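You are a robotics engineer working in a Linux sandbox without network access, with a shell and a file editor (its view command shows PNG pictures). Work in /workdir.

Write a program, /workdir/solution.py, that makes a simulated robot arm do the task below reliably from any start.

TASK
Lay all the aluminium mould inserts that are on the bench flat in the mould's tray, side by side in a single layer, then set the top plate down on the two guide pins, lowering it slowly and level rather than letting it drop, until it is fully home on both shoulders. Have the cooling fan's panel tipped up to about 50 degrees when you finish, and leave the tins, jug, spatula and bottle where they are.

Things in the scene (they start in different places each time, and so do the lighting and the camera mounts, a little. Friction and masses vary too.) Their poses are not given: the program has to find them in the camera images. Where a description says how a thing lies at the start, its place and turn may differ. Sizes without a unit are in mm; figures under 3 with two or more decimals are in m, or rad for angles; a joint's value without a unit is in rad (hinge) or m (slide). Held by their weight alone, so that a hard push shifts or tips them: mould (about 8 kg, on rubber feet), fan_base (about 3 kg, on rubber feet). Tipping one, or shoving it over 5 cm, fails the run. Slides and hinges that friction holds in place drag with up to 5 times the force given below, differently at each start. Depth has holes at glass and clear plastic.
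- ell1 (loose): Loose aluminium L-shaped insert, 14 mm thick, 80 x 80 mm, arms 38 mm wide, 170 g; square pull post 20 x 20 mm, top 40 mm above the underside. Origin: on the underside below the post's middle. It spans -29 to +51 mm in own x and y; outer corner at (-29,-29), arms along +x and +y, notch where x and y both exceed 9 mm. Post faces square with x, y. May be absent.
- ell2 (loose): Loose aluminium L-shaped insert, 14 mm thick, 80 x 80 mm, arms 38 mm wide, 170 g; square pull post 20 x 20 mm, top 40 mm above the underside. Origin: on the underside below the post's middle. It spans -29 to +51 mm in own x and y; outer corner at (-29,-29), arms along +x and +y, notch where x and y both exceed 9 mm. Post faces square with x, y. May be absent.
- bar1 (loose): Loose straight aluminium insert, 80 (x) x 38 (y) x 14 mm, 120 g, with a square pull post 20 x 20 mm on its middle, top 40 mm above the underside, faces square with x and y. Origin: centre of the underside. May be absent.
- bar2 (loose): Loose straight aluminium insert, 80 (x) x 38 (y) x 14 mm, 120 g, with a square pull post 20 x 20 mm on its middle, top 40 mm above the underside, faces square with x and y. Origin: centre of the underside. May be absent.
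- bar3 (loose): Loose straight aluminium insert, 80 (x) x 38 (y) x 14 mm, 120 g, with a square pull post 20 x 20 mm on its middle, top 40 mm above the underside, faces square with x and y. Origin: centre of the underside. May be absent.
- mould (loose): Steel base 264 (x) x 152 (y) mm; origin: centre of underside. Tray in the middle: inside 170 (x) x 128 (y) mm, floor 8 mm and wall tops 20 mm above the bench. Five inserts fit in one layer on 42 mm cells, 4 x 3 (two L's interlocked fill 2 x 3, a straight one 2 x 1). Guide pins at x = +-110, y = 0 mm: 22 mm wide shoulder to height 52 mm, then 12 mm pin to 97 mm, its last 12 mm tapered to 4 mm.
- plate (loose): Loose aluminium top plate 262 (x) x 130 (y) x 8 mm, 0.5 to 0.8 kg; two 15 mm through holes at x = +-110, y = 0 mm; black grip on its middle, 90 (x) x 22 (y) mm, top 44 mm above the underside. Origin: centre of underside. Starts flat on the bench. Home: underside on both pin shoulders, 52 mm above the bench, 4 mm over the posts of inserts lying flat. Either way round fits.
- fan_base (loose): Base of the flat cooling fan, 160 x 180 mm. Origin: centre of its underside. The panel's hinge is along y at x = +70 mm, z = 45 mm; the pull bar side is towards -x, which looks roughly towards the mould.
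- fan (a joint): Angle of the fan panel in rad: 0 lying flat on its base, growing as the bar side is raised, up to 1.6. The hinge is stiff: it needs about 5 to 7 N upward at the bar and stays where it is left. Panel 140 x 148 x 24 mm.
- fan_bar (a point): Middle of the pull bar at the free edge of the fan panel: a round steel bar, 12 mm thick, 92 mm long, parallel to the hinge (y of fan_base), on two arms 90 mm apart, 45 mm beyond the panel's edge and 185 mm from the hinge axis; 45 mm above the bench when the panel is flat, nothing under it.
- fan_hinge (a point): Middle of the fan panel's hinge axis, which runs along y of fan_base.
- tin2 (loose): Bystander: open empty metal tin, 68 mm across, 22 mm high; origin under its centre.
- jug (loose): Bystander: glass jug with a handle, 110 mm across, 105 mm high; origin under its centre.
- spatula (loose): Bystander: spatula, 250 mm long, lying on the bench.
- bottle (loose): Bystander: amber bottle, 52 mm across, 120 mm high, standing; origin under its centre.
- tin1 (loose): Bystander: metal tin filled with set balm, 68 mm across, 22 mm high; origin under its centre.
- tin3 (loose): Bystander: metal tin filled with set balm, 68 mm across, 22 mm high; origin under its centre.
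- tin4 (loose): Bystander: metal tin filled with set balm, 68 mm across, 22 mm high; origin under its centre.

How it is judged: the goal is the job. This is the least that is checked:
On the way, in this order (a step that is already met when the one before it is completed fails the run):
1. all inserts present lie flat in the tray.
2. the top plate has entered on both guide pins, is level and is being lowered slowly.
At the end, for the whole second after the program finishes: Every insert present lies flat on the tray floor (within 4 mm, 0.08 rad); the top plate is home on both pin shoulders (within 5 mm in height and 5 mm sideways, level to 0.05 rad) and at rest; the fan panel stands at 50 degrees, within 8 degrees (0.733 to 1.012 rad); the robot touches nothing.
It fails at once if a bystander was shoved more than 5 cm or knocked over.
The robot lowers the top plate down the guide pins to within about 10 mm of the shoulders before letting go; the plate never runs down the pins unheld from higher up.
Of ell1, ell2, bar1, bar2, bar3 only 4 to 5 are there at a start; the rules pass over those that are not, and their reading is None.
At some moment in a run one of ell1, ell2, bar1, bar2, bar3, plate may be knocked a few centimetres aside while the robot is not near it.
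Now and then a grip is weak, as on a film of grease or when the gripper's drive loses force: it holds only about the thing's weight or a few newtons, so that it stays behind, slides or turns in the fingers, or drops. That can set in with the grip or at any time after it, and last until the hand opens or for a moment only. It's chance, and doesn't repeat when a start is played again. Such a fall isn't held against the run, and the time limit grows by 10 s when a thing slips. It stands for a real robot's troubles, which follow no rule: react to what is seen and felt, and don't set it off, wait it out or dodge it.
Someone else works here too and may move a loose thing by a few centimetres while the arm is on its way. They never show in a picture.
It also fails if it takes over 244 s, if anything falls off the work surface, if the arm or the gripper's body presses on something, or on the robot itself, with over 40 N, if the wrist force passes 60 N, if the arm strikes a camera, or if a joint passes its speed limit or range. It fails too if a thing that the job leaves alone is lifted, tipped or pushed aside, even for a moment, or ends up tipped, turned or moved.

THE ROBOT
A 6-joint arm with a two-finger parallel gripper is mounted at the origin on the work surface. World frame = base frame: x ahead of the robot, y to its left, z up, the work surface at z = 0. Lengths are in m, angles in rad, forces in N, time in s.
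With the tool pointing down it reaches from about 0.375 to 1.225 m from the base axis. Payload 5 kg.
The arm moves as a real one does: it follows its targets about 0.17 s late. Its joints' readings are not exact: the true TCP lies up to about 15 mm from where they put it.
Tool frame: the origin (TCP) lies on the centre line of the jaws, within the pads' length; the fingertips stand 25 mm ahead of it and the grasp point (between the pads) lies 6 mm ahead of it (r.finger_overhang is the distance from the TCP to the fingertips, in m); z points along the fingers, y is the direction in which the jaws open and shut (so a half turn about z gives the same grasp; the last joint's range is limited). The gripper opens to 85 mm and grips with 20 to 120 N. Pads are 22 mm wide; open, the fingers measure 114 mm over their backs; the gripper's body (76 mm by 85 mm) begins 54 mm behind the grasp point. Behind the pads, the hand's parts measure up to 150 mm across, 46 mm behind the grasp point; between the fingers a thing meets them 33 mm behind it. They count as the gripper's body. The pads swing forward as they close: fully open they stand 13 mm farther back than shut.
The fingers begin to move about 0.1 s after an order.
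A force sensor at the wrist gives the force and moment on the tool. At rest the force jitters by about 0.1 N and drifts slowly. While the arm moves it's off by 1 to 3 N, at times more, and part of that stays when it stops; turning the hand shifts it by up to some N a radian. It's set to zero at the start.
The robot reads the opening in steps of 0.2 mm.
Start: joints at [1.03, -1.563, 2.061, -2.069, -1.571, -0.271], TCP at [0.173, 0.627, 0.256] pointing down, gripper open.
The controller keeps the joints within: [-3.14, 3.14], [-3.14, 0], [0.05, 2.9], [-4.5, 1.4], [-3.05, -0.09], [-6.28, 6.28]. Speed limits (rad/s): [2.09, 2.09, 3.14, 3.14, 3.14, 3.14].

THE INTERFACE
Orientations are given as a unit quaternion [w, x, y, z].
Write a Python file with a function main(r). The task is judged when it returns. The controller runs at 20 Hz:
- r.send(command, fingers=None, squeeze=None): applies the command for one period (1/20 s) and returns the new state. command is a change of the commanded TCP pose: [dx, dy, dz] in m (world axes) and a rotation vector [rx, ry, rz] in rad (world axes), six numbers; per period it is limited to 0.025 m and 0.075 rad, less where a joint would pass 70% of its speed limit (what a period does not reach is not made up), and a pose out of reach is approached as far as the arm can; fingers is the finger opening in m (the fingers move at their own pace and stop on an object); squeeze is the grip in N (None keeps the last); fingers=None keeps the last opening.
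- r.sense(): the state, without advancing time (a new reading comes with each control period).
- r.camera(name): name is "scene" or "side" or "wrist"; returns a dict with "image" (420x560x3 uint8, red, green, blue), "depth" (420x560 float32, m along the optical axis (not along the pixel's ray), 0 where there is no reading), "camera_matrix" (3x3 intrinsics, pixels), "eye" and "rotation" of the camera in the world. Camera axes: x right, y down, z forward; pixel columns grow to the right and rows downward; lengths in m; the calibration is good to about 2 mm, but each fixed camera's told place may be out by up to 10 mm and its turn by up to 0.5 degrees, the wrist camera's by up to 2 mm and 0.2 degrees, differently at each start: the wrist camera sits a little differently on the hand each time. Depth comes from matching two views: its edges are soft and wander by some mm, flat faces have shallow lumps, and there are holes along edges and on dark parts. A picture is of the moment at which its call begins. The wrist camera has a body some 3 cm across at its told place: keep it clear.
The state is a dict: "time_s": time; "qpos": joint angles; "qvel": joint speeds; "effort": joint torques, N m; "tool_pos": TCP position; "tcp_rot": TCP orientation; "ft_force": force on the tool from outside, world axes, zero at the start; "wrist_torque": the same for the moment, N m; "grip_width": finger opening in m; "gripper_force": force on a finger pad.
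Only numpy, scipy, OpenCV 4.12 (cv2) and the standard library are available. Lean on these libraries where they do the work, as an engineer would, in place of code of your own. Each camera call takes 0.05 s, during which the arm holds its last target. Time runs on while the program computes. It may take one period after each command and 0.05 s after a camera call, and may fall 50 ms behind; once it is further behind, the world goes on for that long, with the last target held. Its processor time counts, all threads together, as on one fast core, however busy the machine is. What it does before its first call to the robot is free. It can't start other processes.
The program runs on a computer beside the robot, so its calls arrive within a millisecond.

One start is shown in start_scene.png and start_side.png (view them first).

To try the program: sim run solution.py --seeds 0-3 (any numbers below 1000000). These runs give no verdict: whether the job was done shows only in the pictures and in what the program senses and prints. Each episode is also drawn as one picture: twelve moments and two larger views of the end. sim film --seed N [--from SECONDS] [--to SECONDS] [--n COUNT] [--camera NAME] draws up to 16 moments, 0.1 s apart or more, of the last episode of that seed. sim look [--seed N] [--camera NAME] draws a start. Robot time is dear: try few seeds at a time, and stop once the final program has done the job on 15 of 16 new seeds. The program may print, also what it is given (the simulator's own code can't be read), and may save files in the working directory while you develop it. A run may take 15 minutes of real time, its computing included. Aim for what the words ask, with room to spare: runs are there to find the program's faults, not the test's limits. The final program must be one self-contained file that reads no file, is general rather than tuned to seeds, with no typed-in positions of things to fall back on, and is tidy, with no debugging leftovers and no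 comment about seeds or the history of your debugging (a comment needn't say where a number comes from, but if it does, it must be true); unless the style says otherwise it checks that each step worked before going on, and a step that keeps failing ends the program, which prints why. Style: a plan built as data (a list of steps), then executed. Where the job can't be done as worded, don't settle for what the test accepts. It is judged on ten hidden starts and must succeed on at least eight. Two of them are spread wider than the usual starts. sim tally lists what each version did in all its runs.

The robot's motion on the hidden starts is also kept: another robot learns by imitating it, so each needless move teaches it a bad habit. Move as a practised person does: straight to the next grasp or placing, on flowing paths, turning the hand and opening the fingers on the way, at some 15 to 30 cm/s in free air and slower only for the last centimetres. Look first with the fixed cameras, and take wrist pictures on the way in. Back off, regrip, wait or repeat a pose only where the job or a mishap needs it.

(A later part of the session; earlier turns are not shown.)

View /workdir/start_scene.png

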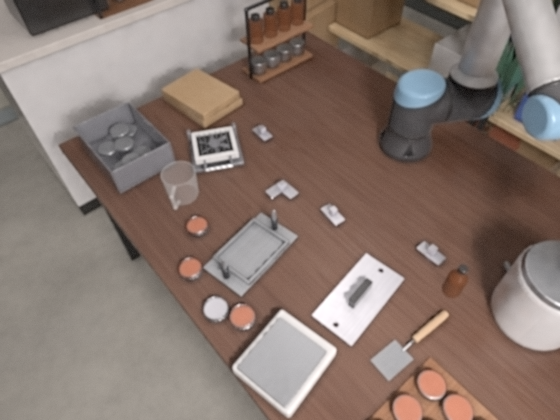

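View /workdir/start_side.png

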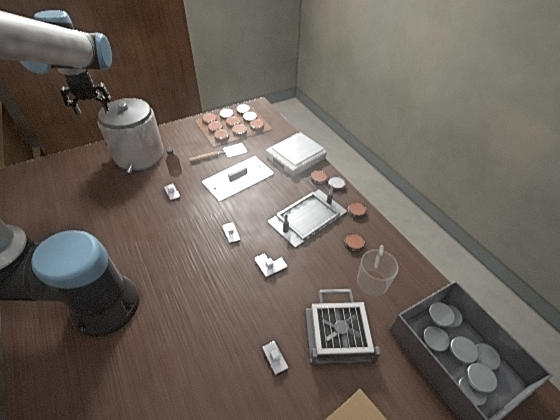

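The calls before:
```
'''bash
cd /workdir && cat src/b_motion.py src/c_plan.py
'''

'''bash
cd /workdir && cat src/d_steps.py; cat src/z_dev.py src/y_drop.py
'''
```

```text


# ---------------------------------------------------------------- the hand and its way

CRUISE = 0.26               # m/s in free air
CLIMB = 0.16                # m/s on the way up from a part and down to one
TURN_RATE = 0.95            # rad/s
SMOOTHING = 7               # periods over which the aim is averaged, which rounds the corners
MAX_YAW = 4.7
MIN_RADIUS = 0.40           # from the base's axis
PAD_HALF_WIDTH = 11 * MM
FINGERTIP = 25 * MM


def hand_boxes(opening, load=None):
    """The hand in the tool frame, as rows (x0, x1, y0, y1, foremost z), with a load's corners."""
    w = opening / 2 / MM
    boxes = [(-11, 11, w, w + 14, 25), (-11, 11, -w - 14, -w, 25), (55, 92, -25, 20, -100)]
    boxes += [(-x, x, -y, y, z) for x, y, z in (
        (18, w + 29, -18), (18, min(w + 37, 75), -36), (18, min(w + 45, 75), -52),
        (18, min(w + 54, 75), -66), (38, 43, -48), (55, 55, -150))]
    boxes = np.array(boxes) * MM
    if load is not None:
        (x0, y0, _), (x1, y1, z) = load.min(0), load.max(0)
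        boxes = np.r_[boxes, [(x0, x1, y0, y1, z)]]
    return boxes


def box_gaps(hand, boxes, points):
    """For each box and point near the hand: the gap sideways, and the gap along the fingers."""
    near = points[np.abs(points[:, :2] - hand[:2, 3]).max(1) < 0.2]
    x, y, z = moved(inverse(hand), near).T
    x0, x1, y0, y1, front = boxes.T[:, :, None]
    return np.hypot(np.maximum(x0 - x, x - x1).clip(0), np.maximum(y0 - y, y - y1).clip(0)), z - front


def clearance(hand, boxes, points):
    """The least room that the hand has when it comes straight down to this pose."""
    return np.maximum(*box_gaps(hand, boxes, points)).min(initial=0.1)


def safe_height(vector, boxes, points):
    """The least height at which the hand passes this place with room to spare."""
    beside, below = box_gaps(hand_pose(vector), boxes, points)
    over_things = vector[2] - below[beside < 0.024].min(initial=1.0) + 0.016
    return max(over_things, boxes[:, 4].max() + 0.025)


def arch(start, end, boxes, points):
    """Hand vectors from above `start` to above `end`, on a path drawn taut over the obstacles."""
    gap = end - start
    count = int(max(np.hypot(*gap[:2]) / 0.02, abs(gap[5]) / 0.15)) + 2
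    shares = np.linspace(0, 1, count)
    line = start + shares[:, None] * gap
    # Bow the line outwards if it would pass too near the arm's base.
    radius, bow = np.hypot(line[:, 0], line[:, 1]), np.sin(np.pi * shares)
    lack = min(MIN_RADIUS, radius[0], radius[-1]) - radius
    line[:, :2] *= (1 + bow * np.max(lack[1:-1] / bow[1:-1], initial=0) / radius)[:, None]
    heights = np.array([safe_height(vector, boxes, points) for vector in line])
    heights[0] = max(start[2], heights[0] + 0.022)
    heights[-1] = max(end[2], heights[-1] + 0.008)
    corners = [0]
    while corners[-1] < count - 1:
        i = corners[-1]
        corners.append(i + 1 + np.argmax((heights[i + 1:] - heights[i]) / (shares[i + 1:] - shares[i])))
    line[:, 2] = np.interp(shares, shares[corners], heights[corners])
    return line


def next_vector(matrix, yaw):
    """A hand pose as a vector, reached from `yaw` by the shortest turn that the wrist allows."""
    vector = hand_vector(matrix, yaw)
    if abs(vector[5]) > MAX_YAW:
        vector[5] = wrap(vector[5])
    return vector


def camera_mount(told_mount, picture, opening):
    """The wrist camera's pose on the hand, corrected by where it sees the open pads."""
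    points = View(picture, told_mount, MM).cloud(1).reshape(-1, 3)
    x, y, _ = points[(points[:, 2] > -0.02) & (points[:, 2] < 0.004) & (np.abs(points[:, 0]) < 0.016)].T
    errors = []
    for side in (1, -1):
        face = y[(np.abs(x) < 6 * MM) & (np.abs(y - side * opening / 2) < 4 * MM)]
        if len(face) < 50:
            return told_mount
        front = x[(x > 5 * MM) & (np.abs(y - np.median(face) - side * 3.3 * MM) < 1.5 * MM)]
        if len(front) < 50:
            return told_mount
        errors.append((np.median(front) - PAD_HALF_WIDTH, np.median(face) - side * opening / 2, 0))
    return pose(-np.mean(errors, axis=0)) @ told_mount


class Arm:
    """Moves an aim along `route`, a list of (hand vector, speed), and the hand smoothly after it."""

    def __init__(self, r):
        self.r = r
        self.state = r.sense()
        reading = quat_pose(self.state["tool_pos"], self.state["tcp_rot"])
        self.sent = hand_vector(reading, 0)
        self.bias = np.zeros(6)     # height and lean by the joints' readings, less those seen
        self.fingers, self.squeeze = None, None
        self.forces = deque([self.force], maxlen=4)
        self.usual_force = self.force       # follows the sensor's slow changes
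        picture = r.camera("wrist")
        self.told_mount = inverse(reading) @ quat_pose(picture["eye"], picture["rotation"])
        self.mount = camera_mount(self.told_mount, picture, self.width)
        self.levelled(picture, rough=True)
        self.halt()

    @property
    def time(self):
        return self.state["time_s"]

    @property
    def width(self):
        return self.state["grip_width"]

    @property
    def force(self):
        return np.array(self.state["ft_force"])

    @property
    def vector(self):
        reading = quat_pose(self.state["tool_pos"], self.state["tcp_rot"])
        return hand_vector(reading, self.sent[5]) - self.bias

    @property
    def hand(self):
        return hand_pose(self.vector)

    def halt(self):
        """Stop where the hand is now."""
        self.route, self.aim = [], self.vector
        self.trail = deque([self.aim + self.bias] * SMOOTHING, maxlen=SMOOTHING)

    def advance(self):
        time = PERIOD
        while self.route and time > 0:
            target, speed = self.route[0]
            gap = target - self.aim
            needed = max(np.linalg.norm(gap[:3]) / speed, np.linalg.norm(gap[3:]) / TURN_RATE, 1e-9)
            self.aim = self.aim + gap * min(1, time / needed)
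            if needed <= time:
                self.route.pop(0)
            time -= needed
        self.trail.append(self.aim + self.bias)

    def tick(self, lead=0.0):
        """One control period; `lead` is how many periods' motion to order in advance."""
        self.advance()
        step = np.mean(self.trail, axis=0) + lead * (self.trail[-1] - self.trail[0]) / SMOOTHING - self.sent
        # The controller drops what exceeds its limits, so stay within them and carry the rest over.
        x, y = self.sent[:2]
        swing = (x * step[1] - y * step[0]) / (x * x + y * y)
        step /= max(1, np.linalg.norm(step[:3]) / 0.024, np.linalg.norm(step[3:]) / 0.073,
                    abs(swing) / 0.068, abs(swing - step[5]) / 0.1)
        turn = hand_pose(self.sent + step)[:3, :3] @ hand_pose(self.sent)[:3, :3].T
        self.sent = self.sent + step
        self.state = self.r.send(np.r_[step[:3], Rotation.from_matrix(turn).as_rotvec()],
                                 self.fingers, self.squeeze)
        self.forces.append(self.force)
        self.usual_force += 0.1 * (self.force - self.usual_force)

    def picture(self, name):
        """Take a picture without breaking the motion; two periods pass."""
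        self.tick(lead=0.5)
        picture = self.r.camera(name)
        self.advance()
        self.state = self.r.sense()
        return picture

    def look(self):
        return self.levelled(self.picture("wrist"))

    def levelled(self, picture, rough=False):
        """A wrist view; the bench in it tells the hand's true height and lean."""
        told = quat_pose(picture["eye"], picture["rotation"])
        reading = hand_vector(told @ inverse(self.told_mount), self.sent[5])
        hand = hand_pose(reading - self.bias)
        view = View(picture, hand @ self.mount, MM)
        self.bias = (reading - hand_vector(view.level(rough) @ hand, reading[5])) * (0, 0, 1, 1, 1, 0)
        view.camera = hand_pose(reading - self.bias) @ self.mount
        return view

    def wait(self, seconds):
        for _ in range(round(seconds / PERIOD)):
            self.tick()

    @property
    def arrived(self):
        return not self.route and np.linalg.norm((self.trail[-1] - self.bias - self.vector)[:3]) < 0.003


# ---------------------------------------------------------------- what is where, and the plan

CELL = 42 * MM
TRAY_SIZE = np.array([170, 128]) * MM
MAP_CELL, MAP_ORIGIN = 0.25 * MM, TRAY_SIZE / 2 + 4 * MM
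LEAST_GAP = 0.9 * MM        # round an insert that is to be lowered into the tray
TRAY_FLOOR = 8 * MM
PLATE_HOME = 52 * MM
PIN_TOP = 97 * MM
FIXED_CAMERAS = ("scene", "side")
FAN_GOAL = np.radians(50)

# The hand against a part: turned by so many quarter turns, and shifted along the part's y.
Grasp = namedtuple("Grasp", "quarter shift", defaults=[0.0])
# How a part is held: the TCP's height over it, the width held, the opening on the way in, the
# squeeze, how far the fingertips come down past its top, and the grasps to choose from.
Hold = namedtuple("Hold", "height width opening squeeze depth grasps")
BY_POST = Hold(0.042, 0.020, 0.038, 28, 0.023, [Grasp(quarter) for quarter in range(4)])
HOLDS = {BAR: BY_POST, ELL: BY_POST,
         PLATE: Hold(0.038, 0.022, 0.042, 70, 0.031, [Grasp(0), Grasp(2)]),
         FAN: Hold(0.007, 0.012, 0.030, 40, 0.024,
                   [Grasp(*choice) for choice in product((1, 3), (0, -0.013, 0.013, -0.026, 0.026))])}
RELEASE_GAP = 9 * MM

Slot = namedtuple("Slot", "shape cells pose")       # a place in the tray, in the mould's frame
Step = namedtuple("Step", "action thing how")


def tray_slots():
    """Every way to put one insert on the tray's 4 x 3 cells."""
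    tray = set(product(range(4), range(3)))
    slots = []
    for (i, j), quarter in product(sorted(tray), range(4)):
        corner = flat_pose((i - 1.5) * CELL, (j - 1) * CELL, quarter * np.pi / 2, TRAY_FLOOR)
        a, b = np.round(corner[:2, 0]).astype(int)
        for shape, cells, origin in ((BAR, {(i, j), (i + a, j + b)}, (CELL / 2, 0, 0)),
                                     (ELL, {(i, j), (i + a, j + b), (i - b, j + a)}, (0.01, 0.01, 0))):
            if cells <= tray:
                slots.append(Slot(shape, frozenset(cells), corner @ pose(origin)))
    return slots


def tray_layouts(slots):
    """Every way to fill the tray with two L's and three straight inserts, as sets of cell sets."""
    ells, bars = (list({s.cells: 0 for s in slots if s.shape is shape}) for shape in (ELL, BAR))
    return [set(two + three) for two, three in product(combinations(ells, 2), combinations(bars, 3))
            if len(frozenset().union(*two, *three)) == 12]


SLOTS = tray_slots()
LAYOUTS = tray_layouts(SLOTS)


def vacancies(used):
    """The cell sets that can still be filled when these are taken."""
    return set().union(*(layout - used for layout in LAYOUTS if used <= layout))


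@dataclass(eq=False)
class Thing:
    shape: Shape
    pose: np.ndarray
    measured: bool = False      # the wrist camera has seen it
    astray: bool = False        # it fell or was left askew, so it may lie anywhere near `pose`
    done: bool = False
    slot: Slot = None
    grip: np.ndarray = None     # its pose in the tool frame, while it is held
    spot: np.ndarray = None     # where it was first picked up, a free place on the bench

    def __str__(self):
        return self.shape.name


def grasp_pose(thing, grasp):
    """The hand's pose for taking hold of a thing."""
    at = thing.pose
    if thing.shape is FAN:
        at = pose(moved(at, FAN_BAR), (0, 0, yaw_of(at)))
    return at @ flat_pose(0, grasp.shift, grasp.quarter * np.pi / 2, HOLDS[thing.shape].height) @ POINT_DOWN


def nearest_turn(shape, at, like):
    """Of the poses in which a symmetric part looks the same, the one turned most like `like`."""
    return max((at @ flat_pose(0, 0, 2 * np.pi * k / shape.turns) for k in range(shape.turns)),
               key=lambda option: option[:3, 0] @ like[:3, 0])


def trusted(fit, strictly=False):
    """Whether a fit can be acted on. One that says a thing has moved is held to more."""
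    support, loose = (0.55, 1.6 * MM) if fit.shape is FAN else (0.86 if strictly else 0.8, 0.9 * MM)
    return fit.support > support and fit.seen > (0.26 if strictly else 0.12) and fit.loose < loose


def tilted_poses(view, shape, centre, reach):
    """Poses that put the top of a part's post or grip on each flat patch near `centre`."""
    cloud = view.cloud(3)
    smooth = cv2.blur(cloud, (3, 3))
    normals = np.cross(np.gradient(smooth, axis=0), np.gradient(smooth, axis=1))
    normals /= np.linalg.norm(normals, axis=2, keepdims=True) + 1e-12
    mean = cv2.blur(normals, (3, 3))
    usable = ((np.linalg.norm(mean, axis=2) > 0.985) & (mean[..., 2] > 0.5) & (cloud[..., 2] > 0.025)
              & (np.linalg.norm(cloud[..., :2] - centre[:2], axis=2) < reach))
    points, normals = cloud[usable], mean[usable]
    bases = [pose(points[i], lean_to(normals[i] / np.linalg.norm(normals[i]))) for i in thinned(points, 0.006)]
    return spun(np.reshape(bases, (-1, 4, 4)), all_yaws(shape, 0.15), shape.anchor)


class Scene:
    """The things of the job and the clutter round them."""

    def __init__(self, r, hand):
        views = [fixed_view(picture) for picture in [r.camera(name) for name in FIXED_CAMERAS]]
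        parts = survey(views)
        self.things = [Thing(*part) for part in parts]
        self.inserts = [thing for thing in self.things if thing.shape in INSERTS]
        self.mould, self.plate, self.fan = self.things[:3]
        if len(self.inserts) < 4:
            raise Mishap(f"only {len(self.inserts)} inserts were found")
        self.clutter = clutter_points(views, parts, hand)
        self.agreements = 0

    def look_again(self, arm, thing):
        """Seek a lost thing with the fixed cameras; returns whether something like it was found."""
        for shape, at in survey([fixed_view(arm.picture(name)) for name in FIXED_CAMERAS]):
            if shape is thing.shape and all(other is thing or apart(other.pose, at) > 0.035 for other in self.things):
                thing.pose = at
                return True
        return False

    @property
    def plate_home(self):
        return self.mould.pose @ pose(PLATE_HOME * UP)

    def obstacles(self, *ignored):
        points = np.concatenate([self.clutter] + [moved(thing.pose, thing.shape.solid) for thing in self.things
                                                  if thing not in ignored and thing.grip is None])
        return points[points[:, 2] > 0.013]

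    def search(self, view, thing):
        """Fits that a thing may have if it is not where it was thought to be."""
        shape = thing.shape
        turn, step = (np.pi / shape.turns, 0.2) if shape in INSERTS else (0.42, 0.06)
        guesses = best_poses(view, shape, nudged(thing.pose, 0.066, 0.006, turn, step), 6, 0.05, 0.01)
        if shape is FAN:
            guesses += [thing.pose @ pose(rotvec=(0, angle, 0)) for angle in (-0.08, 0.08, -0.16, 0.16, -0.3)]
        elif thing.astray and shape is not MOULD:
            guesses += best_poses(view, shape, tilted_poses(view, shape, thing.pose[:3, 3], 0.25), 24, 0.05, 0.008)
        return [view.refine(shape, at, free=True) for at in guesses]

    def locate(self, view, thing):
        """A thing's fit in a wrist view, or None if the view does not tell."""
        def credible(fit, fresh):
            near = apart(fit.pose, thing.pose) < 0.025
            if not trusted(fit, strictly=fresh and (thing.measured or not near)):
                return False
            if fit.shape not in INSERTS:
                return True
            # Part of an insert could be part of any: a new find must show its post, and nobody else's.
            post = moved(fit.pose, fit.shape.anchor)
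            error = view.heights(fit.pose, fit.shape.anchor[None])[0] - fit.shape.anchor[2]
            return (not fresh or abs(error) < 3 * MM) and all(
                np.linalg.norm(moved(other.pose, other.shape.anchor) - post) > 0.02
                for other in self.inserts if other is not thing and other.grip is None and not other.astray)

        fit = view.refine(thing.shape, thing.pose, free=True)
        tracked = thing.measured and not thing.astray
        if not credible(fit, fresh=not tracked and thing.shape in INSERTS):
            if tracked and fit.support > 0.9 or not thing.astray and fit.seen < 0.15:
                return None
            fit = max((fit for fit in self.search(view, thing) if credible(fit, fresh=True)),
                      key=lambda fit: fit.seen * (3 * fit.support - 2), default=None)
        return fit and fit._replace(pose=nearest_turn(fit.shape, fit.pose, thing.pose))

    def update(self, thing, at):
        """Take over a pose measured by the wrist camera."""
        x, y, z = at[:3, 3]
        if thing is self.fan:
            bar = moved(at, FAN_BAR)
            at = fan_pose(0, 0, yaw_of(at), np.arcsin(np.clip((bar[2] - HINGE_HEIGHT) / FAN_REACH, -1, 1)))
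            at = pose((bar - moved(at, FAN_BAR)) * (1, 1, 0)) @ at
        elif thing is self.mould or tilt_of(at) < 0.025:
            at = flat_pose(x, y, yaw_of(at), 0 if thing is self.mould else z)
        if not thing.measured and apart(at, thing.pose) < 0.025:
            # The fixed cameras' map is off by about as much for everything else.
            self.agreements += 1
            shift = (at - thing.pose)[:3, 3] * (1, 1, 0) / self.agreements
            self.clutter = self.clutter + shift
            for other in self.things:
                if not other.measured:
                    other.pose = pose(shift) @ other.pose
        if thing is self.mould:
            for other in self.things:
                if other.done and other is not self.fan:
                    other.pose = at @ inverse(thing.pose) @ other.pose
        thing.pose, thing.measured, thing.astray = at, True, False
        if thing in self.inserts:
            thing.done = self.in_tray(thing) and self.claim_cells(thing)

    def near_tray(self):
        return [insert for insert in self.inserts if insert.grip is None and insert.measured
                and apart(insert.pose, self.mould.pose) < 0.12]

    def in_tray(self, insert):
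        """Whether an insert lies flat on the tray's floor."""
        underside = moved(inverse(self.mould.pose) @ insert.pose, insert.shape.corners) - TRAY_FLOOR * UP
        return bool(np.all(np.abs(underside) < (*(TRAY_SIZE / 2 + 2 * MM), 3 * MM)))

    def offset(self, insert, slot):
        """How far an insert is from lying exactly in a slot."""
        at = inverse(self.mould.pose) @ insert.pose
        return np.abs(moved(at, slot.shape.corners) - moved(slot.pose, slot.shape.corners)).max()

    def claim_cells(self, insert):
        """Give an insert in the tray the nearest slot that leaves room for all the others."""
        used = {other.slot.cells for other in self.inserts if other.done and other is not insert}
        insert.slot = min((slot for slot in SLOTS if slot.shape is insert.shape and slot.cells in vacancies(used)),
                          key=lambda slot: self.offset(insert, slot), default=None)
        return insert.slot is not None

    def free_space(self, inserts):
        """Map of the distance to the tray's walls and these inserts, in the mould's frame."""
        image = np.zeros(np.round(2 * MAP_ORIGIN[::-1] / MAP_CELL).astype(int), np.uint8)
        outlines = [moved(inverse(self.mould.pose) @ insert.pose, insert.shape.corners) for insert in inserts]
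        cv2.fillPoly(image, [map_cells(rectangle(*TRAY_SIZE))], 1)
        for outline in outlines:
            cv2.fillPoly(image, [map_cells(outline)], 0)
        return cv2.distanceTransform(image, cv2.DIST_L2, 3) * MAP_CELL

    def room_left(self):
        return self.free_space([insert for insert in self.inserts if insert.done])


def map_cells(points):
    return np.round((points[..., :2] + MAP_ORIGIN) / MAP_CELL).astype(np.int32)


def roomiest(slot, space):
    """The gap all round an insert in a slot and its pose there, eased aside from close neighbours."""
    offsets = np.array(list(product(np.arange(-3, 3.5, 0.5), repeat=2))) * MM
    cells = map_cells(moved(slot.pose, slot.shape.outline)[:, :2] + offsets[:, None])
    gaps = space[cells[..., 1], cells[..., 0]].min(1)
    best = np.argmax(np.minimum(gaps, 2.2 * MM) - 0.1 * np.abs(offsets).sum(1))
    return gaps[best], pose((*offsets[best], 0)) @ slot.pose


def travel_time(start, goal):
    """Rough cost in seconds of a move between two hand vectors, and the vector reached."""
    turn = wrap(goal[5] - start[5])
    if abs(start[5] + turn) > MAX_YAW:
        turn -= np.copysign(2 * np.pi, turn)
    seconds = max(np.hypot(*(goal - start)[:2]) / CRUISE, abs(turn) / TURN_RATE) + 0.3 * abs(turn)
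    return seconds, np.r_[goal[:5], start[5] + turn]


def crowding(room):
    """Cost in seconds of a pose in which the hand has so little room."""
    return 30 * max(0.0, 1 - room / 0.02) ** 2


def overhang_room(shape, at, points):
    """Twice the distance sideways from a part to the nearest thing that stands higher than its body."""
    near = points[(points[:, 2] > at[2, 3] + 0.03) & (np.abs(points[:, :2] - at[:2, 3]).max(1) < 0.16)]
    return 2 * cKDTree(moved(at, shape.solid)[:, :2]).query(near[:, :2])[0].min(initial=0.1)


def grasp_options(points, thing):
    """Ways to take hold of a thing among obstacle points, as (grasp, hand vector, cost)."""
    hold = HOLDS[thing.shape]
    boxes = hand_boxes(hold.opening)
    trapped = 0 if thing.shape is FAN else crowding(overhang_room(thing.shape, thing.pose, points))
    hands = [grasp_pose(thing, grasp) for grasp in hold.grasps]
    return [(grasp, hand_vector(hand, 0), crowding(clearance(hand, boxes, points)) + trapped + 30 * abs(grasp.shift))
            for grasp, hand in zip(hold.grasps, hands)]


def easiest(options, start):
    """Of the ways to take hold, the cheapest from `start`, with the cost of getting there."""
    trips = [(grasp, *travel_time(start, hand), cost) for grasp, hand, cost in options]
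    return min(((grasp, end, seconds + cost) for grasp, seconds, end, cost in trips), key=lambda way: way[2])


def plan_inserts(scene, start, panel):
    """Order, grasps and slots that take least time, as (cost, last hand vector, steps), or None.

    `panel` is the pose that the fan's panel has meanwhile.
    """
    waiting = [insert for insert in scene.inserts if not insert.done]
    held = [insert for insert in waiting if insert.grip is not None]
    fan = moved(panel, FAN.solid)
    grasps = {insert: grasp_options(np.r_[scene.obstacles(insert, scene.fan), fan], insert) for insert in waiting}
    for insert in held:
        quarter = round(yaw_of(inverse(insert.grip)) / (np.pi / 2)) % 4
        grasps[insert] = [(Grasp(quarter), start, 0.0)]
    tall = np.r_[scene.obstacles(*scene.inserts, scene.fan), fan]
    tall = tall[(tall[:, 2] > 0.03) & (np.linalg.norm(tall[:, :2] - scene.mould.pose[:2, 3], axis=1) < 0.2)]
    boxes = hand_boxes(HOLDS[BAR].width + RELEASE_GAP)
    space = scene.room_left()
    strays = {insert: scene.free_space([insert]) for insert in waiting
              if insert not in held and apart(insert.pose, scene.mould.pose) < 0.15}
    placings = []
    for slot in SLOTS:
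        if roomiest(slot, space)[0] > LEAST_GAP:
            seated = Thing(slot.shape, scene.mould.pose @ slot.pose)
            hands = [grasp_pose(seated, Grasp(quarter)) for quarter in range(4)]
            overhung = crowding(overhang_room(slot.shape, seated.pose, tall))
            # A straight insert held across its length has the fingers between its neighbours' posts.
            costs = [crowding(clearance(hand, boxes, tall)) + overhung + 8 * (slot.shape is BAR and quarter % 2 == 0)
                     for quarter, hand in enumerate(hands)]
            blockers = {insert for insert, gaps in strays.items() if roomiest(slot, gaps)[0] < 2 * MM}
            placings.append((slot, [hand_vector(hand, 0) for hand in hands], costs, blockers))
    # Only what an insert costs beyond the least counts, so that awkward ones are not put off.
    least = {insert: min(cost for *_, cost in grasps[insert]) + 2 * apart(insert.pose, scene.mould.pose) / CRUISE
             for insert in waiting}
    beam = [(sum(least.values()), start, [], frozenset(i.slot.cells for i in scene.inserts if i.done))]
    for _ in waiting:
        longer = []
        for cost, vector, steps, used in beam:
            vacant, taken = vacancies(used), {step.thing for step in steps}
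            for insert in [i for i in held if i not in taken] or [i for i in waiting if i not in taken]:
                options = []
                for grasp, hand, grasp_cost in grasps[insert]:
                    fetch, holding = travel_time(vector, hand)
                    pick = [] if insert in held else [Step("pick", insert, grasp)]
                    for slot, hands, costs, blockers in placings:
                        if slot.shape is insert.shape and slot.cells in vacant and blockers <= taken | {insert}:
                            carry, end = travel_time(holding, hands[grasp.quarter])
                            extra = fetch + grasp_cost + carry + costs[grasp.quarter] - least[insert]
                            options.append((cost + extra, end, steps + pick + [Step("seat", insert, slot)],
                                            used | {slot.cells}))
                longer += sorted(options, key=lambda option: option[0])[:8]
        beam = sorted(longer, key=lambda option: option[0])[:16]
    return beam[0][:3] if beam else None


def plan_plate(scene, start):
    """As (cost, last hand vector, steps)."""
    plate = scene.plate
    if plate.done:
        return 0, start, []
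    grasp, holding, cost = easiest(grasp_options(scene.obstacles(plate), plate), start)
    home = nearest_turn(PLATE, scene.plate_home, plate.pose)
    carry, end = travel_time(holding, hand_vector(grasp_pose(Thing(PLATE, home), grasp), 0))
    return cost + carry, end, [Step("pick", plate, grasp), Step("lower", plate, None)]


def plan_fan(scene, start, before):
    """As (cost, last hand vector, steps), with things where the steps `before` will have left them."""
    fan, mould = scene.fan, scene.mould
    if fan.done:
        return 0, start, []
    points, extra = [scene.obstacles(fan, *(step.thing for step in before))], 0
    for action, thing, slot in before:
        if action == "seat":
            points.append(moved(mould.pose @ slot.pose, thing.shape.solid))
        elif action == "lower":
            points.append(moved(scene.plate_home, PLATE.solid))
            extra = crowding(overhang_room(PLATE, mould.pose, moved(fan.pose, FAN.solid)))
    grasp, end, cost = easiest(grasp_options(np.concatenate(points), fan), start)
    return cost + extra, end, [Step("pick", fan, grasp), Step("tip", fan, None)]


def make_plan(scene, start):
    """The steps that are left to do, for a hand that is at the vector `start`."""
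    held = next((thing for thing in scene.things if thing.grip is not None), None)
    panel = scene.fan.pose
    inserts = plan_inserts(scene, start, panel)
    while inserts is None:
        # Inserts that were knocked about in the tray are in the way: the worst is laid again.
        shifted = [i for i in scene.inserts if i.done and scene.offset(i, i.slot) > 1.5 * MM]
        if shifted:
            max(shifted, key=lambda insert: scene.offset(insert, insert.slot)).done = False
        elif held:
            return [Step("park", held, None)]
        else:
            raise Mishap("the inserts that were found do not fit the tray")
        inserts = plan_inserts(scene, start, panel)
    raised = panel @ pose(rotvec=(0, FAN_GOAL - fan_angle(panel), 0))
    # The fan comes last, unless its bar is too close to the plate's place or to an insert.
    orders = [("inserts", "plate", "fan"), ("inserts", "fan", "plate"), ("fan", "inserts", "plate")]
    best = np.inf, []
    for rank, order in enumerate(orders[:1 if scene.fan.done else 2 if held else 3]):
        total, vector, steps = 3 * rank, start, []
        for job in order:
            if job == "inserts":
                part = (plan_inserts(scene, vector, raised) or (np.inf, vector, [])) if steps else inserts
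            else:
                part = plan_plate(scene, vector) if job == "plate" else plan_fan(scene, vector, steps)
            total, vector, steps = total + part[0], part[1], steps + part[2]
        if total < best[0]:
            best = total, steps
    return best[1] + [Step("withdraw", None, None)]
```

```text


# ---------------------------------------------------------------- the steps

LOOK_INTERVAL = 0.24        # s between wrist pictures on the way in
HOVER = 0.07                # height over a goal from which the hand comes straight down
MAX_LEAN = 0.2              # of the hand, to make up for a part that has turned in the fingers
BUMP_FORCE = 22             # N; a sudden force in free air that stops the hand
MAX_MISHAPS = 6             # for any one thing
TIME_LIMIT = 225
# The pins are given a wide berth until the wrist camera has seen where they stand.
ROUND_PINS = np.array([(*point * MM, PIN_TOP) for x in (-110, 110) for point in disc(50, x)])

# The last stretch to a goal: its length, the speed on it, how well the hand must be lined up
# before it, the force that stops it, and how near the goal the hand counts as arrived.
Entry = namedtuple("Entry", "length speed slack force near")
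SEATING = Entry(0.025, 0.034, 0.004, 6, 0.8 * MM)
ON_PINS = Entry(PIN_TOP - PLATE_HOME + 0.007, 0.022, 0.004, 12, 0.8 * MM)
ON_BENCH = Entry(0.025, 0.03, 0.008, 9, 0.8 * MM)


class Job:
    """Carries out plans. A step's action names one of the methods at the end of this class."""

    def __init__(self, r):
        self.arm = Arm(r)
        self.scene = Scene(r, self.arm.hand)
        self.held = None
        self.mishaps = Counter()

    def run(self):
        plan = []
        while True:
            if not plan or self.outdated(plan):
                plan = make_plan(self.scene, self.arm.aim)
            action, thing, how = plan.pop(0)
            dbg("step", action, thing, how if action == "pick" else "")
            try:
                getattr(self, action)(thing, how)
            except Mishap as mishap:
                print(f"{self.arm.time:.1f} s, {action} {thing}: {mishap}")
                self.mishaps[thing] += 1
                if self.mishaps[thing] > MAX_MISHAPS or self.arm.time > TIME_LIMIT:
                    raise Mishap(f"the step '{action} {thing}' keeps failing") from mishap
                self.recover(thing)
                plan = []
            if action == "withdraw":
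                return

    def outdated(self, plan):
        """Whether inserts have shifted in the tray, so that the plan no longer holds."""
        if self.held:
            return False
        slots = {step.thing: step.how for step in plan if step.action == "seat"}
        space = self.scene.room_left()
        vacant = vacancies({insert.slot.cells for insert in self.scene.inserts if insert.done})
        return (set(slots) != {insert for insert in self.scene.inserts if not insert.done}
                or any(slot.cells not in vacant or roomiest(slot, space)[0] <= LEAST_GAP for slot in slots.values()))

    # -- recovering

    def recover(self, thing):
        """After a mishap: let go of what is badly held, and find out where things now lie."""
        arm, scene = self.arm, self.scene
        arm.route = []
        if self.held is scene.fan:
            self.let_go()
        elif self.held and (self.held is scene.plate or self.held.astray or self.mishaps[thing] % 3 == 0):
            try:
                self.park(self.held, None)
            except Mishap as mishap:
                print(f"{arm.time:.1f} s, park {thing}: {mishap}")
                if self.held:
                    raise
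        if not self.held:
            arm.fingers = HOLDS[thing.shape].opening
            arm.wait(0.3)
        for stray in [other for other in scene.things if other.astray and other is not self.held]:
            if stray.astray:
                self.find(stray)

    def find(self, thing):
        """Look for a thing from here, then from higher up, then with the fixed cameras."""
        scene = self.scene
        for height, ahead in ((None, 0), (0.17, 0.04), (0.3, 0.0), (0.2, None)):
            if ahead is None:
                if not scene.look_again(self.arm, thing):
                    break
                ahead = 0.04
            if height:
                yaw = self.arm.aim[5]
                centre = moved(thing.pose, FAN.anchor if thing is scene.fan else np.zeros(3))
                self.go(np.r_[centre[:2] - ahead * np.array([np.cos(yaw), np.sin(yaw)]), height, 0, 0, yaw])
            view = self.arm.look()
            self.review_tray(view)
            fit = scene.locate(view, thing)
            if fit is None and height and thing in scene.inserts and not thing.measured:
                # The fixed cameras may have taken it for the other kind.
                other = Thing(ELL if thing.shape is BAR else BAR, thing.pose)
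                fit = max((fit for fit in scene.search(view, other) if trusted(fit, strictly=True) and fit.seen > 0.8
                           and apart(fit.pose, thing.pose) < 0.03), key=lambda fit: fit.support, default=None)
            dbg("!", "find", thing, height, None if fit is None else ((fit.pose[:3, 3] * 1e3).round(1), round(tilt_of(fit.pose), 2), np.round(fit[2:4], 2)))
            if fit:
                thing.shape = fit.shape
                scene.update(thing, fit.pose)
                return
        if thing.measured or thing not in scene.inserts or len(scene.inserts) <= 4:
            raise Mishap(f"the {thing} is not to be found the right way up")
        scene.inserts.remove(thing)
        scene.things.remove(thing)

    def review_tray(self, view):
        """Measure the mould and the inserts in it; returns whether the mould was seen."""
        scene = self.scene
        fit = scene.locate(view, scene.mould) if self.in_sight(scene.mould) > 0.15 else None
        dbg("   mould", None if fit is None else ((fit.pose[:3, 3] * 1e3).round(1), round(yaw_of(fit.pose), 4), (self.arm.vector[:3] * 1e3).round()))
        if fit is None:
            return False
        if self.held is scene.plate:
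            # Past the plate the camera sees only a strip of the mould, enough for telling a shift.
            if apart(fit.pose, scene.mould.pose) > 0.004:
                scene.update(scene.mould, fit.pose)
            return True
        scene.update(scene.mould, fit.pose)
        for insert in scene.near_tray():
            fit = scene.locate(view, insert) if self.in_sight(insert) > 0.3 else None
            if fit:
                dbg("!", "shifted", insert, (fit.pose - insert.pose)[:3, 3].round(4) * 1e3) if apart(fit.pose, insert.pose) > 0.002 else 0
                scene.update(insert, fit.pose)
        return True

    # -- moving

    def route_to(self, end, opening):
        """A route over everything on the bench to the hand vector `end`, or to straight above it."""
        load = moved(self.held.grip, self.held.shape.corners) if self.held else None
        points, mould = self.scene.obstacles(), self.scene.mould
        if not mould.measured:
            points = np.r_[points, moved(mould.pose, ROUND_PINS)]
        way = arch(self.arm.aim, end, hand_boxes(opening, load), points)
        lift = CLIMB / 2 if self.held and apart(self.arm.hand, mould.pose) < 0.1 else CLIMB
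        return [(way[0], lift)] + [(vector, CRUISE) for vector in way[1:]]

    def go(self, end):
        self.arm.route = self.route_to(end, self.arm.width)
        while not self.arm.arrived:
            self.arm.tick()
            self.check_bump()

    def check_bump(self):
        if np.linalg.norm(self.arm.force - self.arm.usual_force) > BUMP_FORCE:
            self.arm.halt()
            raise Mishap("the hand met something on its way")

    def check_held(self):
        if self.held and self.arm.width < HOLDS[self.held.shape].width - 0.005:
            thing = self.held
            self.forget_grip()
            thing.astray = True
            raise Mishap("it slipped out of the fingers")

    def approach(self, target, observe, entry, opening=None):
        """Go to the hand pose `target()` in one motion, correcting it with wrist pictures.

        `observe()` takes a picture if that is of use, and says whether the target is now known.
        Returns whether the hand got there without meeting anything on the last stretch.
        """
        arm = self.arm

        def above(height):
            return goal + np.r_[-hand_pose(goal)[:3, 2] * height, 0, 0, 0]

        def lay_route():
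            arm.route = self.route_to(above(HOVER), opening or arm.width) + [(above(entry.length), CLIMB)]

        goal = next_vector(target(), arm.aim[5])
        lay_route()
        known, entering, zero = False, False, None
        next_look, deadline, give_up = arm.time + LOOK_INTERVAL, np.inf, arm.time + 20
        clear_height = min(arm.route[0][0][2] - 0.03, arm.vector[2] + 0.03)
        while True:
            if zero is None and arm.time >= next_look:
                next_look = arm.time + LOOK_INTERVAL
                known = observe()
                change = hand_vector(target(), goal[5]) - goal
                if np.hypot(*change[:2]) > (0.004 if entering else 0.015) or np.abs(change[2:]).max() > 0.15:
                    goal, entering, deadline = next_vector(target(), arm.aim[5]), False, np.inf
                    lay_route()
                else:
                    goal = goal + change
                    legs = len(arm.route) - 1 - entering
                    arm.aim = arm.aim + change * (legs <= 0)
                    arm.route = [(vector + change * min(1, (i + 1) / max(legs, 1)), speed)
                                 for i, (vector, speed) in enumerate(arm.route)]
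            else:
                arm.tick()
            self.check_held()
            if arm.time > give_up:
                raise Mishap("the hand does not get there")
            if opening and arm.vector[2] > clear_height:
                arm.fingers = opening
            offset = (inverse(hand_pose(goal)) @ arm.hand)[:3, 3]
            aside, height = np.hypot(*offset[:2]), -offset[2]
            if not entering and len(arm.route) <= 1:
                deadline = deadline if arm.route else min(deadline, arm.time + 1.2)
                if known and aside < entry.slack:
                    entering, deadline = True, arm.time + 3 + entry.length / entry.speed
                    arm.route.append((goal, entry.speed))
                elif arm.time > deadline:
                    raise Mishap("the hand does not line up") if known else Unseen("the camera does not find it")
            if zero is None and entering and height < entry.length + 0.006:
                zero = np.mean(arm.forces, axis=0)
            if zero is None:
                self.check_bump()
            elif height < entry.near:
                return True
            elif np.linalg.norm(arm.force - zero) > entry.force or arm.time > deadline:
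                dbg("!", "contact", round(height * 1e3, 1), (arm.force - zero).round(1))
                arm.halt()
                return False

    def in_sight(self, thing):
        """Share of a thing that lies within the wrist camera's field."""
        x, y, z = moved(inverse(self.arm.hand @ self.arm.mount) @ thing.pose, thing.shape.edges).T
        return np.mean((np.abs(x) < 0.66 * z) & (np.abs(y) < 0.5 * z))

    def measure_grip(self, view):
        """Update how the held thing sits in the fingers; returns whether it was seen."""
        thing, hand = self.held, view.camera @ inverse(self.arm.mount)

        def guesses():
            yield hand @ thing.grip
            slips = [hand @ pose((x, 0, 0.015 + z), (0, turn, 0)) @ pose(-0.015 * UP) @ thing.grip
                     for x, z, turn in product((-0.008, 0, 0.008), np.arange(-0.004, 0.03, 0.004), np.arange(-1, 1, 0.07))]
            yield from np.array(slips)[np.argsort(-view.score(thing.shape, np.array(slips)))[:4]]

        for guess in guesses():
            fit = view.refine(thing.shape, guess, free=True)
            g = inverse(hand) @ fit.pose
            dbg("   grip", np.round(fit[2:4], 2), round(fit.loose * 1e3, 2), (g[:3, 3] * 1e3).round(1), g[:2, 2].round(3), round(yaw_of(g), 3), round(self.arm.state["gripper_force"]), round(self.arm.width * 1e3, 1))
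            between_pads = moved(inverse(hand) @ fit.pose, thing.shape.anchor)[2] < FINGERTIP
            if trusted(fit._replace(loose=fit.loose / 2)) and between_pads:
                thing.grip = inverse(hand) @ fit.pose
                return True
        return False

    def forget_grip(self):
        thing, self.held = self.held, None
        if thing is not self.scene.fan:
            thing.pose = self.arm.hand @ thing.grip
        thing.grip = None

    def let_go(self):
        arm, width = self.arm, self.arm.width
        arm.fingers = width + RELEASE_GAP
        for _ in range(20):
            arm.tick()
            if arm.width > width + RELEASE_GAP / 4:
                return self.forget_grip()
        raise Mishap("the fingers do not open")

    def set_down(self, place, entry):
        """Bring the held thing to the pose `place()` in the mould's frame and let go of it there."""
        arm, scene, thing = self.arm, self.scene, self.held
        mould = scene.mould
        # With the plate in hand the mould is mostly hidden, but it was measured for the last insert.
        mould_known = thing is scene.plate

        def doubt_tray(reason):
            for other in (mould, *scene.near_tray()):
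                other.astray = True
            raise Mishap(reason)

        def observe():
            nonlocal mould_known
            if self.in_sight(mould) < 0.15:
                arm.tick()
                return False
            view = arm.look()
            self.check_held()
            if not self.measure_grip(view):
                return False
            if tilt_of(POINT_DOWN @ thing.grip) > MAX_LEAN:
                thing.astray = True
                raise Mishap("it has turned in the fingers")
            if self.review_tray(view) and thing is not scene.plate:
                mould_known |= apart(arm.hand, mould.pose) < 0.15
                ceiling = min(0.06, (arm.hand @ thing.grip)[2, 3] - 0.02)
                if view.obstructed(thing.shape, mould.pose @ place(), ceiling):
                    doubt_tray("something lies in its place")
            return mould_known

        try:
            arrived = self.approach(lambda: mould.pose @ place() @ inverse(thing.grip), observe, entry)
        except Unseen:
            mould.astray = not mould_known
            thing.astray = mould_known
            raise
        if not arrived:
            self.measure_grip(arm.look())
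            left = (arm.hand @ thing.grip)[2, 3] - place()[2, 3]
            if left > 2.5 * MM:
                doubt_tray(f"it is held up {left / MM:.0f} mm above its place")
        self.let_go()
        self.confirm(thing)

    def confirm(self, thing):
        """Measure a thing that has just been let go."""
        fit = self.scene.locate(self.arm.look(), thing)
        if fit is None:
            thing.astray = True
            raise Mishap("it is not where it was let go")
        dbg("   confirm", np.round(fit[2:4], 2), round(fit.loose * 1e3, 2), (fit.pose[:3, 3] * 1e3).round(1), round(tilt_of(fit.pose), 3))
        self.scene.update(thing, fit.pose)

    # -- the actions that a plan names

    def pick(self, thing, grasp):
        arm, scene, hold = self.arm, self.scene, HOLDS[thing.shape]
        boxes = hand_boxes(hold.opening)

        def observe():
            if self.in_sight(thing) < 0.3:
                arm.tick()
                return False
            fit = scene.locate(arm.look(), thing)
            dbg("   seen", None if fit is None else ((fit.pose[:3, 3] * 1e3).round(1), round(yaw_of(fit.pose), 3), round(tilt_of(fit.pose), 3)), (arm.vector[:3] * 1e3).round())
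            if fit is None:
                return False
            expected = Thing(thing.shape, thing.pose)
            scene.update(thing, fit.pose)
            thing.done = False
            before, after = (clearance(grasp_pose(item, grasp), boxes, scene.obstacles(thing))
                             for item in (expected, thing))
            if apart(expected.pose, thing.pose) > 0.015 and after < min(before, 0.008):
                raise Mishap("it has been moved to where this grasp has no room")
            return apart(arm.hand, grasp_pose(thing, grasp)) < 0.06

        tight = clearance(grasp_pose(thing, grasp), boxes, scene.obstacles(thing)) < 0.012
        entry = Entry(hold.depth + 0.005, *((0.03, 0.003, 7, 0.003) if tight else (0.07, 0.007, 10, 0.006)))
        try:
            if not self.approach(lambda: grasp_pose(thing, grasp), observe, entry, hold.opening):
                raise Mishap("the fingers met something")
            arm.fingers, arm.squeeze = 0.0, hold.squeeze
            for _ in range(24):
                width = arm.width
                arm.tick()
                if arm.width < hold.width + 0.004 and width - arm.width < 0.5 * MM:
                    break
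            if abs(arm.width - hold.width) > 0.003:
                raise Mishap(f"the fingers closed to {arm.width / MM:.0f} mm")
        except Mishap:
            thing.astray = True
            raise
        thing.spot = thing.pose if thing.spot is None else thing.spot
        thing.grip, self.held = inverse(arm.hand) @ thing.pose, thing

    def seat(self, insert, slot):
        def place():
            others = [other for other in self.scene.inserts if other is not insert]
            gap, at = roomiest(slot, self.scene.free_space(others))
            if gap <= LEAST_GAP:
                raise Mishap("another insert has been knocked into its place")
            return at

        self.set_down(place, SEATING)
        dbg("!", "seated", insert, insert.done and round(self.scene.offset(insert, insert.slot) * 1e3, 1)) if not insert.done or self.scene.offset(insert, insert.slot) > 1.2e-3 else 0
        if not insert.done:
            raise Mishap("it does not lie flat in the tray")

    def lower(self, plate, _):
        mould = self.scene.mould
        home = inverse(mould.pose) @ nearest_turn(PLATE, self.scene.plate_home, plate.pose)
        self.set_down(lambda: home, ON_PINS)
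        error = inverse(mould.pose @ home) @ plate.pose
        dbg("!", "home", (error[:3, 3] * 1e3).round(1), round(tilt_of(error), 3))
        plate.done = np.abs(error[:3, 3]).max() < 0.0035 and tilt_of(error) < 0.03
        if not plate.done:
            raise Mishap("it is not home on the shoulders")

    def park(self, thing, _):
        """Put the held thing back on the bench with the hand upright, to grip it afresh."""
        def target():
            hand = hand_pose(hand_vector(nearest_turn(thing.shape, thing.spot, start) @ inverse(thing.grip), 0)
                             * (1, 1, 1, 0, 0, 1))
            return pose(-moved(hand @ thing.grip, thing.shape.corners)[:, 2].min() * UP) @ hand

        def observe():
            self.measure_grip(self.arm.look())
            return True

        start = self.arm.hand @ thing.grip
        self.approach(target, observe, ON_BENCH)
        self.let_go()
        thing.astray = False

    def tip(self, fan, _):
        """Swing the held bar about the hinge, with the hand upright."""
        arm, panel = self.arm, fan.pose
        start, base, zero = fan_angle(panel), arm.aim, arm.usual_force.copy()
        turns = np.linspace(0, FAN_GOAL - start, 24)
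        panels = [panel @ pose(rotvec=(0, turn, 0)) for turn in turns]
        # As it turns, the round bar rolls along the pads towards the fingertips.
        way = np.array([base[:3] + moved(at, FAN_BAR) - moved(panel, FAN_BAR) + BAR_RADIUS * turn * UP
                        for at, turn in zip(panels, turns)])
        arm.route = [(np.r_[point, base[3:]], 0.11) for point in way]
        while not arm.arrived:
            arm.tick()
            fan.pose = panels[np.linalg.norm(way - arm.vector[:3], axis=1).argmin()]
            dbg("   fan", (arm.vector[:3] * 1e3).round(1), (arm.force - zero).round(1), round(arm.width * 1e3, 1), quiet=True)
            self.check_held()
            if np.linalg.norm(arm.force - zero) > 42:
                arm.halt()
                fan.astray = True
                raise Mishap("the panel does not give")
        self.let_go()
        self.confirm(fan)
        dbg("!", "fan", round(np.degrees(start), 1), round(np.degrees(fan_angle(fan.pose)), 1), ((fan.pose - panel)[:2, 3] * 1e3).round(1), "force", round(max(np.linalg.norm(s["ft_force"] - zero) for *_, s in arm.r.log[-40:-22]), 1))
        fan.done = abs(fan_angle(fan.pose) - FAN_GOAL) < np.radians(4.5)
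        if not fan.done:
            raise Mishap(f"it stands at {np.degrees(fan_angle(fan.pose)):.0f} degrees")

    def withdraw(self, *_):
        self.arm.route = [(self.arm.aim + np.r_[0.06 * UP, 0, 0, 0], CLIMB)]
        self.arm.wait(0.9)


def main(r):
    try:
        Job(r).run()
    except Mishap as mishap:
        print(f"Stopped: {mishap}")


# ---- development harness
import os as _os, pickle as _pickle, time as _time, traceback as _tb
np.set_printoptions(suppress=True)
_LOG=[];_R=[None]
_NAME='runs/%d_%d'%(_time.time()%100000,_os.getpid());_F=[None]
def dbg(*a,quiet=False):
    line=('%.2f '%_R[0].t)+' '.join(str(x) for x in a).replace('np.float64','').replace('array','')
    _LOG.append(line)
    if _F[0]:_F[0].write(line+'\n')
    if a[0]=='!':print(line)
class _Rec:
    def __init__(s,r):s.r=r;s.t=0;s.log=[];s.n=0;s.f=open(_NAME+'.pkl','wb',buffering=0)
    def sense(s):return s.r.sense()
    def send(s,c,f=None,q=None):
        c,f,q=_inject(s,c,f,q)
        st=s.r.send(c,f,q);s.t=st['time_s'];s.log.append((np.array(c),f,st));_pickle.dump(s.log[-1],s.f);return st
    def camera(s,n):
        st=s.r.sense();p=s.r.camera(n);s.t=st['time_s']+.05
        with open(_NAME+'.p%02d'%(s.n//50),'ab') as f:_pickle.dump((n,st,dict(p,image=p['image'][::2,::2].copy())),f)
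        s.n+=1;return p
def _inject(s,c,f,q):return c,f,q
_JOB=[None];_init=Job.__init__
def _i(s,r):_JOB[0]=s;_init(s,r)
Job.__init__=_i
_main=main
def main(r):
    R=_Rec(r);_R[0]=R;_F[0]=open(_NAME+'.log','w',buffering=1);print(_NAME)
    try:_main(R)
    except Exception:print(_tb.format_exc())
    print('end %.1f'%R.t)

_rng=np.random.default_rng(_os.getpid());_S=dict(until=0,done={},trig={})
def _inject(s,c,f,q):
    j=_JOB[0];h=getattr(j,'held',None)
    if s.t<_S['until']:return c,_S['w'],q
    if h is not None and h not in _S['done'] and h.shape.name in KINDS:
        d=_S['trig'].setdefault(h,_rng.uniform(*RANGE))
        tgt=j.arm.route[-1][0] if j.arm.route else j.arm.aim
        if np.hypot(*(j.arm.vector-tgt)[:2])<d and len(j.arm.route)>0:
            _S['done'][h]=1;_S['until']=s.t+.25;_S['w']=j.arm.width+.006
            dbg('!','INJECT drop',h,(j.arm.vector[:3]*1e3).round(),round(d,3))
            return c,_S['w'],q
    return c,f,q
```

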